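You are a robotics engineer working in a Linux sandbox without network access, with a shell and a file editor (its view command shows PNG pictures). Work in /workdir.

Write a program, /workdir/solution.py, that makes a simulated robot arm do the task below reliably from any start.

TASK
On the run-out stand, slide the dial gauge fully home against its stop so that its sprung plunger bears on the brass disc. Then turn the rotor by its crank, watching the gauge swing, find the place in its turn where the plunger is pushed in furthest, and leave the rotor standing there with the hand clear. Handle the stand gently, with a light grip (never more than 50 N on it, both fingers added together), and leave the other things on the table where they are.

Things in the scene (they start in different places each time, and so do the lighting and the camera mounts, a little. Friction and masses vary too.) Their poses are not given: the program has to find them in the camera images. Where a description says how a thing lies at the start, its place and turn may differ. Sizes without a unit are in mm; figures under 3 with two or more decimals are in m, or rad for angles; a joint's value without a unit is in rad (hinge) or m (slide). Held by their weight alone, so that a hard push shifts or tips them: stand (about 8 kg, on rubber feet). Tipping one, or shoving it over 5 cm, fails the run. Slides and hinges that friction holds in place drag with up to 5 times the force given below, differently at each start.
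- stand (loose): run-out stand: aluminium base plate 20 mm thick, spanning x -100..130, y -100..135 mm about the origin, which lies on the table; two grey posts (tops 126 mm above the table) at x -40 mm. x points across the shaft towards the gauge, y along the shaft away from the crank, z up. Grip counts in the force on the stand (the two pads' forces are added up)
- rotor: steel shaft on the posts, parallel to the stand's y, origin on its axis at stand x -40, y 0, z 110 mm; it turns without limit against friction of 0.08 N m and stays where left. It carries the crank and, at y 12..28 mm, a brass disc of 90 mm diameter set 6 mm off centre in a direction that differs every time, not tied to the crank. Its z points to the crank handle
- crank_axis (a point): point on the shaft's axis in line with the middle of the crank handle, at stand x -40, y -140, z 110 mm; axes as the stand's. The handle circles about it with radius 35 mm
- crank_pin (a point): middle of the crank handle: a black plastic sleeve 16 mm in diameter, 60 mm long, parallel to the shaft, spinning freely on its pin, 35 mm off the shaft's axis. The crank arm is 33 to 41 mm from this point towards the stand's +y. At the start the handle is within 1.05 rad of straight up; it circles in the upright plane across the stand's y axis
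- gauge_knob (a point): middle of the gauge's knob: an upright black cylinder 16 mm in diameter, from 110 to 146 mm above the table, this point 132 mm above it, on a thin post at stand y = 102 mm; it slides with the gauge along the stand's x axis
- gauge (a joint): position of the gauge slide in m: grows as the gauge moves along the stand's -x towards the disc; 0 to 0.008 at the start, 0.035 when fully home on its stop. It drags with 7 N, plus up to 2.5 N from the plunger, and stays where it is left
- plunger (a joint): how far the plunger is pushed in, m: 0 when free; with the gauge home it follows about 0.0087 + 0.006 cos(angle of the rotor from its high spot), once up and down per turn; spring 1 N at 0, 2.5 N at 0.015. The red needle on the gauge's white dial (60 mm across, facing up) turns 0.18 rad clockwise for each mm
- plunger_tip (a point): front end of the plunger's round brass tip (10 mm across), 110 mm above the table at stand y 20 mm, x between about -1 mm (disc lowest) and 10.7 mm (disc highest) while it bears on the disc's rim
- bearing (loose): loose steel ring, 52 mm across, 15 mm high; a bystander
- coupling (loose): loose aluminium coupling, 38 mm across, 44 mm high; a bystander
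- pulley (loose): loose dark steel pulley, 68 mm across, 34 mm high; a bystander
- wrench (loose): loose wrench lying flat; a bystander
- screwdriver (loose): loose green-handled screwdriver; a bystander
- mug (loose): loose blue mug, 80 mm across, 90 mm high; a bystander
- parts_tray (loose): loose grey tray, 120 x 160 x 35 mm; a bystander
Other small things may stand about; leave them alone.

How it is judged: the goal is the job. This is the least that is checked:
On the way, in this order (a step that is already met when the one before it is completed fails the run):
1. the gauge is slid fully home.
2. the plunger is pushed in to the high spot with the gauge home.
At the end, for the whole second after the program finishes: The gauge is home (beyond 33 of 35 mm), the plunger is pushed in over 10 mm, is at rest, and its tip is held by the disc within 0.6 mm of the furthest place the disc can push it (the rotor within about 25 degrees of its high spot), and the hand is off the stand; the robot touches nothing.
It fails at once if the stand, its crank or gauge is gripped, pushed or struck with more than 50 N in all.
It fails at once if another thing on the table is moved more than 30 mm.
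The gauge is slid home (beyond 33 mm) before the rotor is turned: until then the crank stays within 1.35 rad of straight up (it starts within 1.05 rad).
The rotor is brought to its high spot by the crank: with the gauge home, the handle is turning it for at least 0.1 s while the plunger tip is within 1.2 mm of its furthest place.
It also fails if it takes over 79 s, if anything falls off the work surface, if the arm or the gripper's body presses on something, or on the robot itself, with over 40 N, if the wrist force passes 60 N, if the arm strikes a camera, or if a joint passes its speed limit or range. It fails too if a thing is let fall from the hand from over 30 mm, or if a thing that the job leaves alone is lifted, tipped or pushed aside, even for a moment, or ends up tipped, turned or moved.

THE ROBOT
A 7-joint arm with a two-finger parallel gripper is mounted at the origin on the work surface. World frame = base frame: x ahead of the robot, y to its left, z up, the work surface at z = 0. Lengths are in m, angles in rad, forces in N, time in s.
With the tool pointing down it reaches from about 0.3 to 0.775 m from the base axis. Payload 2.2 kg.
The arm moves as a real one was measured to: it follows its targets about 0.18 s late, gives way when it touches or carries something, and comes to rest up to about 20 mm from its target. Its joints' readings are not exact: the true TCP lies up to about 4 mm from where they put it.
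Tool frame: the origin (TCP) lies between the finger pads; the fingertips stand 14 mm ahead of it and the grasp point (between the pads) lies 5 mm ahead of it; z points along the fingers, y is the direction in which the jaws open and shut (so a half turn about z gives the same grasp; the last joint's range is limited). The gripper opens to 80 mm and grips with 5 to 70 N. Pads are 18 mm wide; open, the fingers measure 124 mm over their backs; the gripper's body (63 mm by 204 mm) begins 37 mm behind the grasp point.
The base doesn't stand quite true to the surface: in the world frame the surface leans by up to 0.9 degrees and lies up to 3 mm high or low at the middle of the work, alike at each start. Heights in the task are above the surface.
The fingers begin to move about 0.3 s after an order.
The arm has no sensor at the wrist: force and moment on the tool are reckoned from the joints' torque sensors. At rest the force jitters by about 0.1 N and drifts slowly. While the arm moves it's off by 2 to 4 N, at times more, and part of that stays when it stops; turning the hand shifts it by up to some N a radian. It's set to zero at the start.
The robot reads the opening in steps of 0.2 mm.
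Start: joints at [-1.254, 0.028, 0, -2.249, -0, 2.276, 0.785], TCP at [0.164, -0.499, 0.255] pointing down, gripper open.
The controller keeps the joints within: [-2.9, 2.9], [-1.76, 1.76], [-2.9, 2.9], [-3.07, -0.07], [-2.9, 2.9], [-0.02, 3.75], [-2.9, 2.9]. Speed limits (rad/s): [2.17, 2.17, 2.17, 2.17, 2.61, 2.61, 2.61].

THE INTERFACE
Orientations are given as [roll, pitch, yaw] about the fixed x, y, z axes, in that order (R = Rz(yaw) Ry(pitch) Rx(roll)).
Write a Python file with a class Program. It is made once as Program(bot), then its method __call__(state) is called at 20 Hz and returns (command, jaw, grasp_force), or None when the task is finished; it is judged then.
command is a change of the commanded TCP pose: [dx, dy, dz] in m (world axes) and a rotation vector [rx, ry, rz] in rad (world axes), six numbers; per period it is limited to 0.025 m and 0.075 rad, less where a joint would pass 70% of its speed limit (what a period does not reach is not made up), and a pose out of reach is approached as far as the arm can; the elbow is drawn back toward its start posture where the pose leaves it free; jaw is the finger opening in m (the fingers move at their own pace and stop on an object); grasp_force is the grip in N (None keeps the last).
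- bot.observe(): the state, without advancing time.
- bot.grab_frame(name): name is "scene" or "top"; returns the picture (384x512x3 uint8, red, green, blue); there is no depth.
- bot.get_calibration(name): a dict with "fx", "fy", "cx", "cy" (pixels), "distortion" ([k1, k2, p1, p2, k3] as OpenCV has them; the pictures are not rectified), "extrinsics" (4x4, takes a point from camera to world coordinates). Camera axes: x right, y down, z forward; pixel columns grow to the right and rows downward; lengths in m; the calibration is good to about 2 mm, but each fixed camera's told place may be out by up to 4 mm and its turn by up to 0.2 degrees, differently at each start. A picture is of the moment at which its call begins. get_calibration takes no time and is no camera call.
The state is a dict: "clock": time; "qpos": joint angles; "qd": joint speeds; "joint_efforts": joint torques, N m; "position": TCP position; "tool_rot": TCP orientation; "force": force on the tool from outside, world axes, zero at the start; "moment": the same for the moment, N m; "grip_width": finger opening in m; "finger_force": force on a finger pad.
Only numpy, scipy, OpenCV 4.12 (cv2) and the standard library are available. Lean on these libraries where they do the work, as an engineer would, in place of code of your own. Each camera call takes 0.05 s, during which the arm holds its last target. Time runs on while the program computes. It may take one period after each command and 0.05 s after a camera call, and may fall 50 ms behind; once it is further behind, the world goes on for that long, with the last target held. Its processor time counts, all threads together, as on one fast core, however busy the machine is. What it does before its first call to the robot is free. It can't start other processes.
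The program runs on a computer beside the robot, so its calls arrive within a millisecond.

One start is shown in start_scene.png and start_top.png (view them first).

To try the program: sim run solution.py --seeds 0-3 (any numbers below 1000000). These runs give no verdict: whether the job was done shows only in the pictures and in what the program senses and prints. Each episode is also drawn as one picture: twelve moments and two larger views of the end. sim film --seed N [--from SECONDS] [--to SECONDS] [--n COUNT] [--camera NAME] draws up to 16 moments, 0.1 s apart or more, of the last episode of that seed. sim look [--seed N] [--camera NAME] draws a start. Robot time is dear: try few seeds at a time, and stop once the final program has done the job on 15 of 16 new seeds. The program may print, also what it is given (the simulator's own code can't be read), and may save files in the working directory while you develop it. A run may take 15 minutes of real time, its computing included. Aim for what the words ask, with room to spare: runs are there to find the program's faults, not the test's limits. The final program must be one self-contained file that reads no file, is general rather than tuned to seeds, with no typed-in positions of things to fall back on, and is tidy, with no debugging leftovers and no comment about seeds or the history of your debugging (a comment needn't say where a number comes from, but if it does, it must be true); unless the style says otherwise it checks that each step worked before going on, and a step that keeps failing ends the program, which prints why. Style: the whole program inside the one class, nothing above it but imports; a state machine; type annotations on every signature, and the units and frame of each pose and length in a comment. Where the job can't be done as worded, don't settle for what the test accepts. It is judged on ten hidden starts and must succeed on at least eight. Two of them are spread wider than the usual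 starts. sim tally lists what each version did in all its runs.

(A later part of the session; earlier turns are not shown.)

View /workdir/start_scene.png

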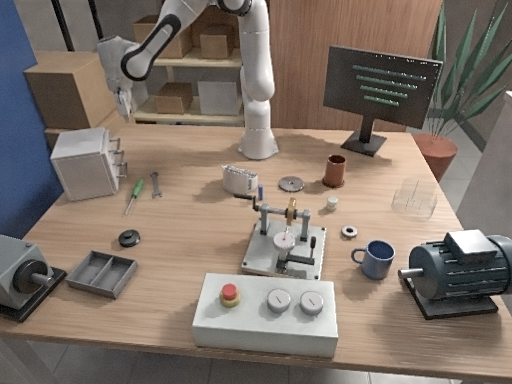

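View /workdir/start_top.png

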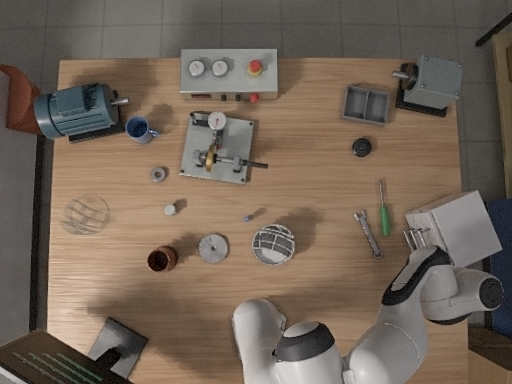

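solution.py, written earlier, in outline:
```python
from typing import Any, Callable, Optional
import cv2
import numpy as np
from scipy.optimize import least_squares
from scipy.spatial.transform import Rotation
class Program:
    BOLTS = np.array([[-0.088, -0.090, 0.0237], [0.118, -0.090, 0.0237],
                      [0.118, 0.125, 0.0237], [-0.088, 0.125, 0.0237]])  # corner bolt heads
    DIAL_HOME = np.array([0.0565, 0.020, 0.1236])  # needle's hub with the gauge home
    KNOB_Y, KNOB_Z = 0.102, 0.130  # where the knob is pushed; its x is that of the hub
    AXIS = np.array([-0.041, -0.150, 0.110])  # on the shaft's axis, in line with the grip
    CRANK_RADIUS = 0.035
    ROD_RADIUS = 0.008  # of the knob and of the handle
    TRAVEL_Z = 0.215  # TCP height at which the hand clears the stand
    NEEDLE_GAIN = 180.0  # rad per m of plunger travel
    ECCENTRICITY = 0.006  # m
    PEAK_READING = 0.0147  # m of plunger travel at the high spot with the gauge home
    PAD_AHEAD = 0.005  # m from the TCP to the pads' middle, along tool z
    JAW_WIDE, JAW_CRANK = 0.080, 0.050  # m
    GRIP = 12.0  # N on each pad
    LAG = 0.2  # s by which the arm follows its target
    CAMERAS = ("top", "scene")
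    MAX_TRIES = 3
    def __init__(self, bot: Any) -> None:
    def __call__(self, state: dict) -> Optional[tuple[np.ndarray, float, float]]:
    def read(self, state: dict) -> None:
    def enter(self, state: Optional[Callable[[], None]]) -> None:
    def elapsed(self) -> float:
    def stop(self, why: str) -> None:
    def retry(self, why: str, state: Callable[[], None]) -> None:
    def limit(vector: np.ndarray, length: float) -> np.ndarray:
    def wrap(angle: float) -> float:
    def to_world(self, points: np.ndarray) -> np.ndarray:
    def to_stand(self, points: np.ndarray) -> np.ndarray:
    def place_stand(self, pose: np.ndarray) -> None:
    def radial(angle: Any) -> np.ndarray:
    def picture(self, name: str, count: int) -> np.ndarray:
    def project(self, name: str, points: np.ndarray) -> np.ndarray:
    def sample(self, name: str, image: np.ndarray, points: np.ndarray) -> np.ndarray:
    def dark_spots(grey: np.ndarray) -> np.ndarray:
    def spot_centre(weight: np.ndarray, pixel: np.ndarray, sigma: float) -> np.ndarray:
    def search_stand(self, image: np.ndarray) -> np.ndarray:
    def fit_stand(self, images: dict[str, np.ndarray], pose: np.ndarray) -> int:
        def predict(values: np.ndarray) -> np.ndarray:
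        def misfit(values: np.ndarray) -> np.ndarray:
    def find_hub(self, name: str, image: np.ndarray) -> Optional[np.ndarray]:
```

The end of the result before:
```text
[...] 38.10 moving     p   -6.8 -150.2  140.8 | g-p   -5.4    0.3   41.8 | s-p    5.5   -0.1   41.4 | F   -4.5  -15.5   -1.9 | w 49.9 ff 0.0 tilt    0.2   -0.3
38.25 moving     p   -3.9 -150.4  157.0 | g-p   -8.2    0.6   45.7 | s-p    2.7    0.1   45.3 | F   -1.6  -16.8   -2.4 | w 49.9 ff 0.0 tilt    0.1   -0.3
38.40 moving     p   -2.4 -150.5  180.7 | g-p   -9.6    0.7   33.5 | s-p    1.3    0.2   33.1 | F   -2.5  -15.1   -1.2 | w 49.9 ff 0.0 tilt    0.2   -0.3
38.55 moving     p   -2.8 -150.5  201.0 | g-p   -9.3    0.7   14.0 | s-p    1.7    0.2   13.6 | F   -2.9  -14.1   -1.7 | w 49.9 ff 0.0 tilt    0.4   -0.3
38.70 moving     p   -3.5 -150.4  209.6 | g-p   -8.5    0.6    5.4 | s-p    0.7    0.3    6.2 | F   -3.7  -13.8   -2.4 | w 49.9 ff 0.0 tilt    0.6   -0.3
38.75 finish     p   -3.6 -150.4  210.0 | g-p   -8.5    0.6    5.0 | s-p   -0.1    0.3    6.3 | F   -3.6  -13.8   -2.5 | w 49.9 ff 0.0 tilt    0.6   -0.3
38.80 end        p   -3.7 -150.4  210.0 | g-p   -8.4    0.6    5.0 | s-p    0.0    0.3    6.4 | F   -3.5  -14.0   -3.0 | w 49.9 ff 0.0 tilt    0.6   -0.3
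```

```bash
cd /workdir; cat > t2.py <<'E'
import pickle,glob,numpy as np,cv2
from solution import Program
from scipy.optimize import least_squares
np.set_printoptions(suppress=True,precision=4,linewidth=200)
def fit(p,im,start,name='scene'):
    g=im[...,1].astype(float)
    c=p.project(name,p.to_world(start))
    J=np.array([p.project(name,p.to_world(start+e*.01))-c for e in np.eye(3)[:2]]).T/.01
    px=np.stack(np.meshgrid(np.arange(-9,10),np.arange(-9,10)),-1).reshape(-1,2)+np.round(c).astype(int)
    px=px[np.linalg.norm(np.linalg.solve(J,(px-c).T),axis=0)<.02];v=g[px[:,1],px[:,0]]
    p.hub=start;a0=p.read_gauge(im)*180
    def f(q):
        d=px-c-q[:2];u=J@[-np.cos(q[2]),np.sin(q[2])];u/=np.linalg.norm(u)
        al=d@u;off=(d**2).sum(1)-np.maximum(al,0)**2
        A=np.c_[np.ones(len(d)),d,np.exp(-(d**2).sum(1)/(2*.8**2)),np.exp(-off/(2*.5**2))]
        return A@np.linalg.lstsq(A,v,rcond=None)[0]-v
    r=least_squares(f,[0,0,a0]);return np.r_[start[:2]+np.linalg.solve(J,r.x[:2]),r.x[2]/180,a0/180]*1e3
if __name__=='__main__':
  d=pickle.load(open(sorted(glob.glob('logs/*.pkl'))[-1],'rb'));p=Program.__new__(Program);p.__dict__.update(d)
  T=[l['clock'] for l in d['log']];P=p.to_stand(np.array([l['position'] for l in d['log']]))
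  ims=[]
  for t,n,k,im in d['frames']:
    if n!='scene':continue
    im=im.astype(np.float32);h=p.find_hub(n,im)
    x,z=np.interp(t,T,P[:,0]),np.interp(t,T,P[:,2])
    if h is None: print(t,None);continue
    print('%.2f x %.1f ang %.2f'%(t,x*1e3,np.arctan2(x+.038,z-.114)),(h[:2]*1e3).round(1),fit(p,im,h).round(1))
    u,v=p.project(n,p.to_world(h)).astype(int);ims.append(cv2.resize(im[v-20:v+20,u-20:u+20,::-1].astype(np.uint8),None,fx=5,fy=5,interpolation=cv2.INTER_CUBIC))
  ims=ims[::3][:32];ims+=[0*ims[0]]*(32-len(ims));cv2.imwrite('o.png',np.vstack([np.hstack(ims[i:i+8]) for i in range(0,32,8)]))
E
python3 t2.py
```

View /workdir/o.png

```text
0.00 x -215.6 ang -0.92 [86.9 19.9] [87.9 19.8 -0.2 -0.3]
8.40 x 69.5 ang 1.38 [87.  19.9] [88.1 19.8 -0.1 -0.2]
8.60 x 68.1 ang 1.38 [86.9 19.9] [88.  19.8 -0.1 -0.2]
8.80 x 65.4 ang 1.38 [86.8 19.9] [87.9 19.8 -0.1 -0.2]
9.00 x 62.4 ang 1.37 [87.  20.1] [88.2 20.  -0.1 -0.2]
9.20 x 59.4 ang 1.36 [86.9 20. ] [87.9 19.8 -0.1 -0.2]
9.40 x 58.1 ang 1.36 [87.  20.1] [88.1 20.  -0.2 -0.4]
9.60 x 57.9 ang 1.37 [86.8 20.1] [88.2 20.1 -0.2 -0.3]
9.80 x 57.8 ang 1.37 [86.7 20.1] [88.1 20.  -0.2 -0.3]
10.00 x 57.6 ang 1.37 [86.9 20. ] [87.8 19.8 -0.1 -0.3]
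10.20 x 57.5 ang 1.37 [86.9 20.1] [88.4 20.  -0.2 -0.2]
10.40 x 57.3 ang 1.37 [86.9 19.9] [87.9 19.8 -0.1 -0.3]
10.60 x 55.4 ang 1.37 [84.9 19.5] [86.6 19.3  0.  -0.1]
10.80 x 52.4 ang 1.36 [81.8 19.4] [82.6 19.4  0.  -0. ]
11.00 x 49.4 ang 1.36 [78.7 19.4] [80.5 19.4 -0.1 -0.1]
11.20 x 46.4 ang 1.35 [75.5 19.3] [77.5 19.   0.2  0. ]
11.40 x 43.4 ang 1.34 [72.7 19.4] [73.7 19.3 -0.  -0.1]
11.60 x 40.5 ang 1.33 [70.7 19.4] [72.  19.1  0.2  0. ]
11.80 x 37.5 ang 1.32 [66.7 19.2] [68.  19.   0.3  0.2]
12.00 x 34.9 ang 1.32 [64.7 19.3] [66.  19.1  0.9  0.7]
12.20 x 33.2 ang 1.31 [63.2 19.6] [64.1 19.   2.3  2.1]
12.40 x 30.7 ang 1.30 [61.5 19.8] [62.4 18.4  4.5  4.4]
12.60 x 28.1 ang 1.29 [58.4 19.6] [58.4 18.4  7.3  6.9]
12.80 x 26.9 ang 1.29 [57.6 20.3] [57.5 18.8  8.2  8.2]
13.00 x 26.8 ang 1.29 [57.7 20.5] [57.7 18.8  8.1  8.2]
13.20 x 26.7 ang 1.30 [57.6 20.3] [57.5 18.8  8.2  8.2]
13.40 x 26.6 ang 1.30 [57.7 20.5] [57.5 18.7  8.2  8.2]
13.60 x 26.5 ang 1.30 [57.7 20.8] [57.6 19.   8.1  8.2]
13.80 x 26.4 ang 1.30 [57.6 20.5] [57.5 18.8  8.1  8.1]
14.00 x 26.3 ang 1.30 [57.7 20.6] [57.7 19.   8.1  8.1]
14.20 x 26.1 ang 1.31 [57.8 20.6] [57.7 19.   8.1  8.2]
16.70 x 43.7 ang 0.70 [57.9 20.3] [57.7 18.9  8.1  8.1]
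23.60 x -18.8 ang 0.58 [57.9 20.3] [57.8 19.   7.9  7.9]
23.80 x -18.7 ang 0.59 [58.1 20.3] [58.  19.   7.9  7.9]
24.00 x -17.6 ang 0.62 [58.  20.3] [57.9 19.   8.   8. ]
24.20 x -15.3 ang 0.71 [58.1 20.1] [57.8 19.   8.7  8.6]
24.40 x -12.8 ang 0.81 [58.  20.6] [57.6 19.   9.3  9.3]
24.60 x -10.4 ang 0.92 [58.  20.1] [57.6 18.8 10.   9.9]
24.80 x -8.4 ang 1.02 [58.1 20.3] [57.5 18.7 10.6 10.7]
25.00 x -6.7 ang 1.13 [58.4 20.4] [57.7 19.  11.2 11.2]
25.20 x -5.4 ang 1.23 [58.4 20. ] [57.5 18.6 11.7 11.8]
25.40 x -4.4 ang 1.34 [58.7 20.3] [57.6 18.8 12.3 12.4]
25.60 x -3.8 ang 1.44 [58.6 20.2] [57.5 18.8 12.7 12.8]
25.80 x -3.5 ang 1.54 [58.7 20.1] [57.7 19.  13.3 13.2]
26.00 x -3.6 ang 1.65 [58.9 20.2] [57.6 19.  13.6 13.7]
26.20 x -4.0 ang 1.75 [59.3 20.3] [57.5 18.8 14.  14. ]
26.40 x -4.8 ang 1.86 [59.2 20.4] [57.6 19.1 14.2 14.4]
26.60 x -5.8 ang 1.95 [59.5 20.6] [57.7 19.1 14.4 14.6]
26.80 x -6.9 ang 2.03 [59.  20.2] [57.5 18.9 14.5 14.7]
27.00 x -8.3 ang 2.12 [59.2 20.2] [57.6 18.9 14.5 14.6]
27.20 x -9.9 ang 2.20 [59.1 20.2] [57.6 18.9 14.5 14.7]
27.40 x -11.6 ang 2.28 [59.2 20.2] [57.6 18.9 14.5 14.6]
27.60 x -13.6 ang 2.36 [59.2 20.3] [57.4 18.9 14.5 14.7]
27.80 x -15.7 ang 2.44 [59.7 20.6] [57.7 19.1 14.4 14.6]
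28.00 x -18.2 ang 2.53 [59.4 20.4] [57.6 19.  14.3 14.5]
28.20 x -21.1 ang 2.63 [59.5 20.5] [57.7 19.1 14.  14. ]
28.40 x -23.4 ang 2.71 [59.3 20.4] [57.5 18.7 13.8 13.8]
28.60 x -25.5 ang 2.78 [59.1 20.3] [57.7 19.  13.5 13.6]
28.80 x -28.0 ang 2.85 [58.9 20.3] [57.4 18.9 13.4 13.4]
29.00 x -30.7 ang 2.93 [58.9 20.3] [57.6 18.8 12.9 12.9]
29.20 x -33.6 ang 3.02 [58.7 20.4] [57.6 19.  12.5 12.7]
29.40 x -36.7 ang 3.11 [58.5 20.3] [57.3 18.7 12.2 12.2]
29.60 x -40.0 ang -3.08 [58.1 20. ] [57.4 19.  11.6 11.7]
29.80 x -43.4 ang -2.99 [58.2 20.2] [57.6 19.  11.  11.1]
30.00 x -46.8 ang -2.89 [58.  20.4] [57.4 18.8 10.5 10.6]
30.20 x -50.1 ang -2.79 [58.  20.3] [57.6 18.9 10.  10. ]
30.40 x -53.2 ang -2.69 [57.8 20.8] [57.4 19.1  9.4  9.4]
30.60 x -56.1 ang -2.60 [57.9 20.4] [57.7 19.1  8.7  8.6]
30.80 x -58.7 ang -2.51 [57.9 20.5] [57.8 19.   8.1  8. ]
31.00 x -61.1 ang -2.42 [57.9 20.5] [57.9 19.   7.6  7.3]
31.20 x -63.2 ang -2.34 [58.  20.1] [57.9 18.9  7.3  6.9]
31.40 x -65.3 ang -2.25 [57.9 19.9] [57.8 18.9  7.   6.8]
31.60 x -67.2 ang -2.15 [57.8 20. ] [57.7 18.9  6.1  5.7]
31.80 x -68.8 ang -2.06 [57.9 20.1] [58.  19.   5.8  5.3]
32.00 x -70.2 ang -1.97 [57.7 20. ] [57.7 19.   5.7  5.2]
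32.20 x -71.2 ang -1.88 [57.8 19.9] [58.1 19.1  4.8  4.7]
32.40 x -71.9 ang -1.79 [57.8 19.9] [58.1 19.   4.5  4.3]
32.60 x -72.4 ang -1.70 [57.7 19.8] [58.1 19.   4.3  4. ]
32.80 x -72.7 ang -1.61 [57.6 19.7] [58.1 18.9  3.9  3.7]
33.00 x -72.7 ang -1.52 [57.7 19.8] [58.2 19.1  3.6  3.5]
33.20 x -72.5 ang -1.43 [57.7 19.9] [58.2 19.3  3.3  3.1]
33.40 x -72.0 ang -1.35 [57.6 19.9] [58.2 19.3  3.1  2.8]
33.60 x -71.2 ang -1.26 [57.7 19.8] [58.3 19.2  3.   2.9]
33.80 x -70.2 ang -1.19 [58.1 19.7] [58.6 19.2  2.8  2.7]
34.00 x -69.0 ang -1.11 [58.  19.7] [58.6 19.2  2.8  2.7]
34.20 x -67.4 ang -1.01 [58.  19.7] [58.5 19.1  2.9  2.7]
34.40 x -65.0 ang -0.89 [58.  19.7] [58.4 19.2  2.9  2.6]
34.60 x -60.7 ang -0.71 [58.  19.7] [58.5 19.2  2.8  2.7]
34.80 x -53.1 ang -0.44 [57.8 20. ] [58.3 19.3  3.2  3. ]
35.00 x -47.0 ang -0.26 [57.8 19.8] [58.2 19.   4.   3.7]
35.20 x -42.2 ang -0.12 [57.9 19.7] [58.2 19.   4.4  4.1]
35.40 x -37.8 ang 0.01 [57.8 20. ] [58.1 19.1  4.8  4.6]
35.60 x -33.6 ang 0.13 [57.8 20.1] [57.8 19.   5.7  5.2]
35.80 x -29.6 ang 0.24 [57.8 20. ] [57.8 18.9  6.1  5.6]
36.00 x -25.9 ang 0.35 [58.  19.7] [57.9 18.9  6.9  6.8]
36.20 x -22.6 ang 0.46 [57.9 19.8] [57.8 18.6  7.3  7. ]
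36.40 x -19.5 ang 0.56 [58.1 20.2] [58.  19.1  7.7  7.6]
36.60 x -16.7 ang 0.66 [58.1 20.3] [57.8 19.   8.6  8.4]
```

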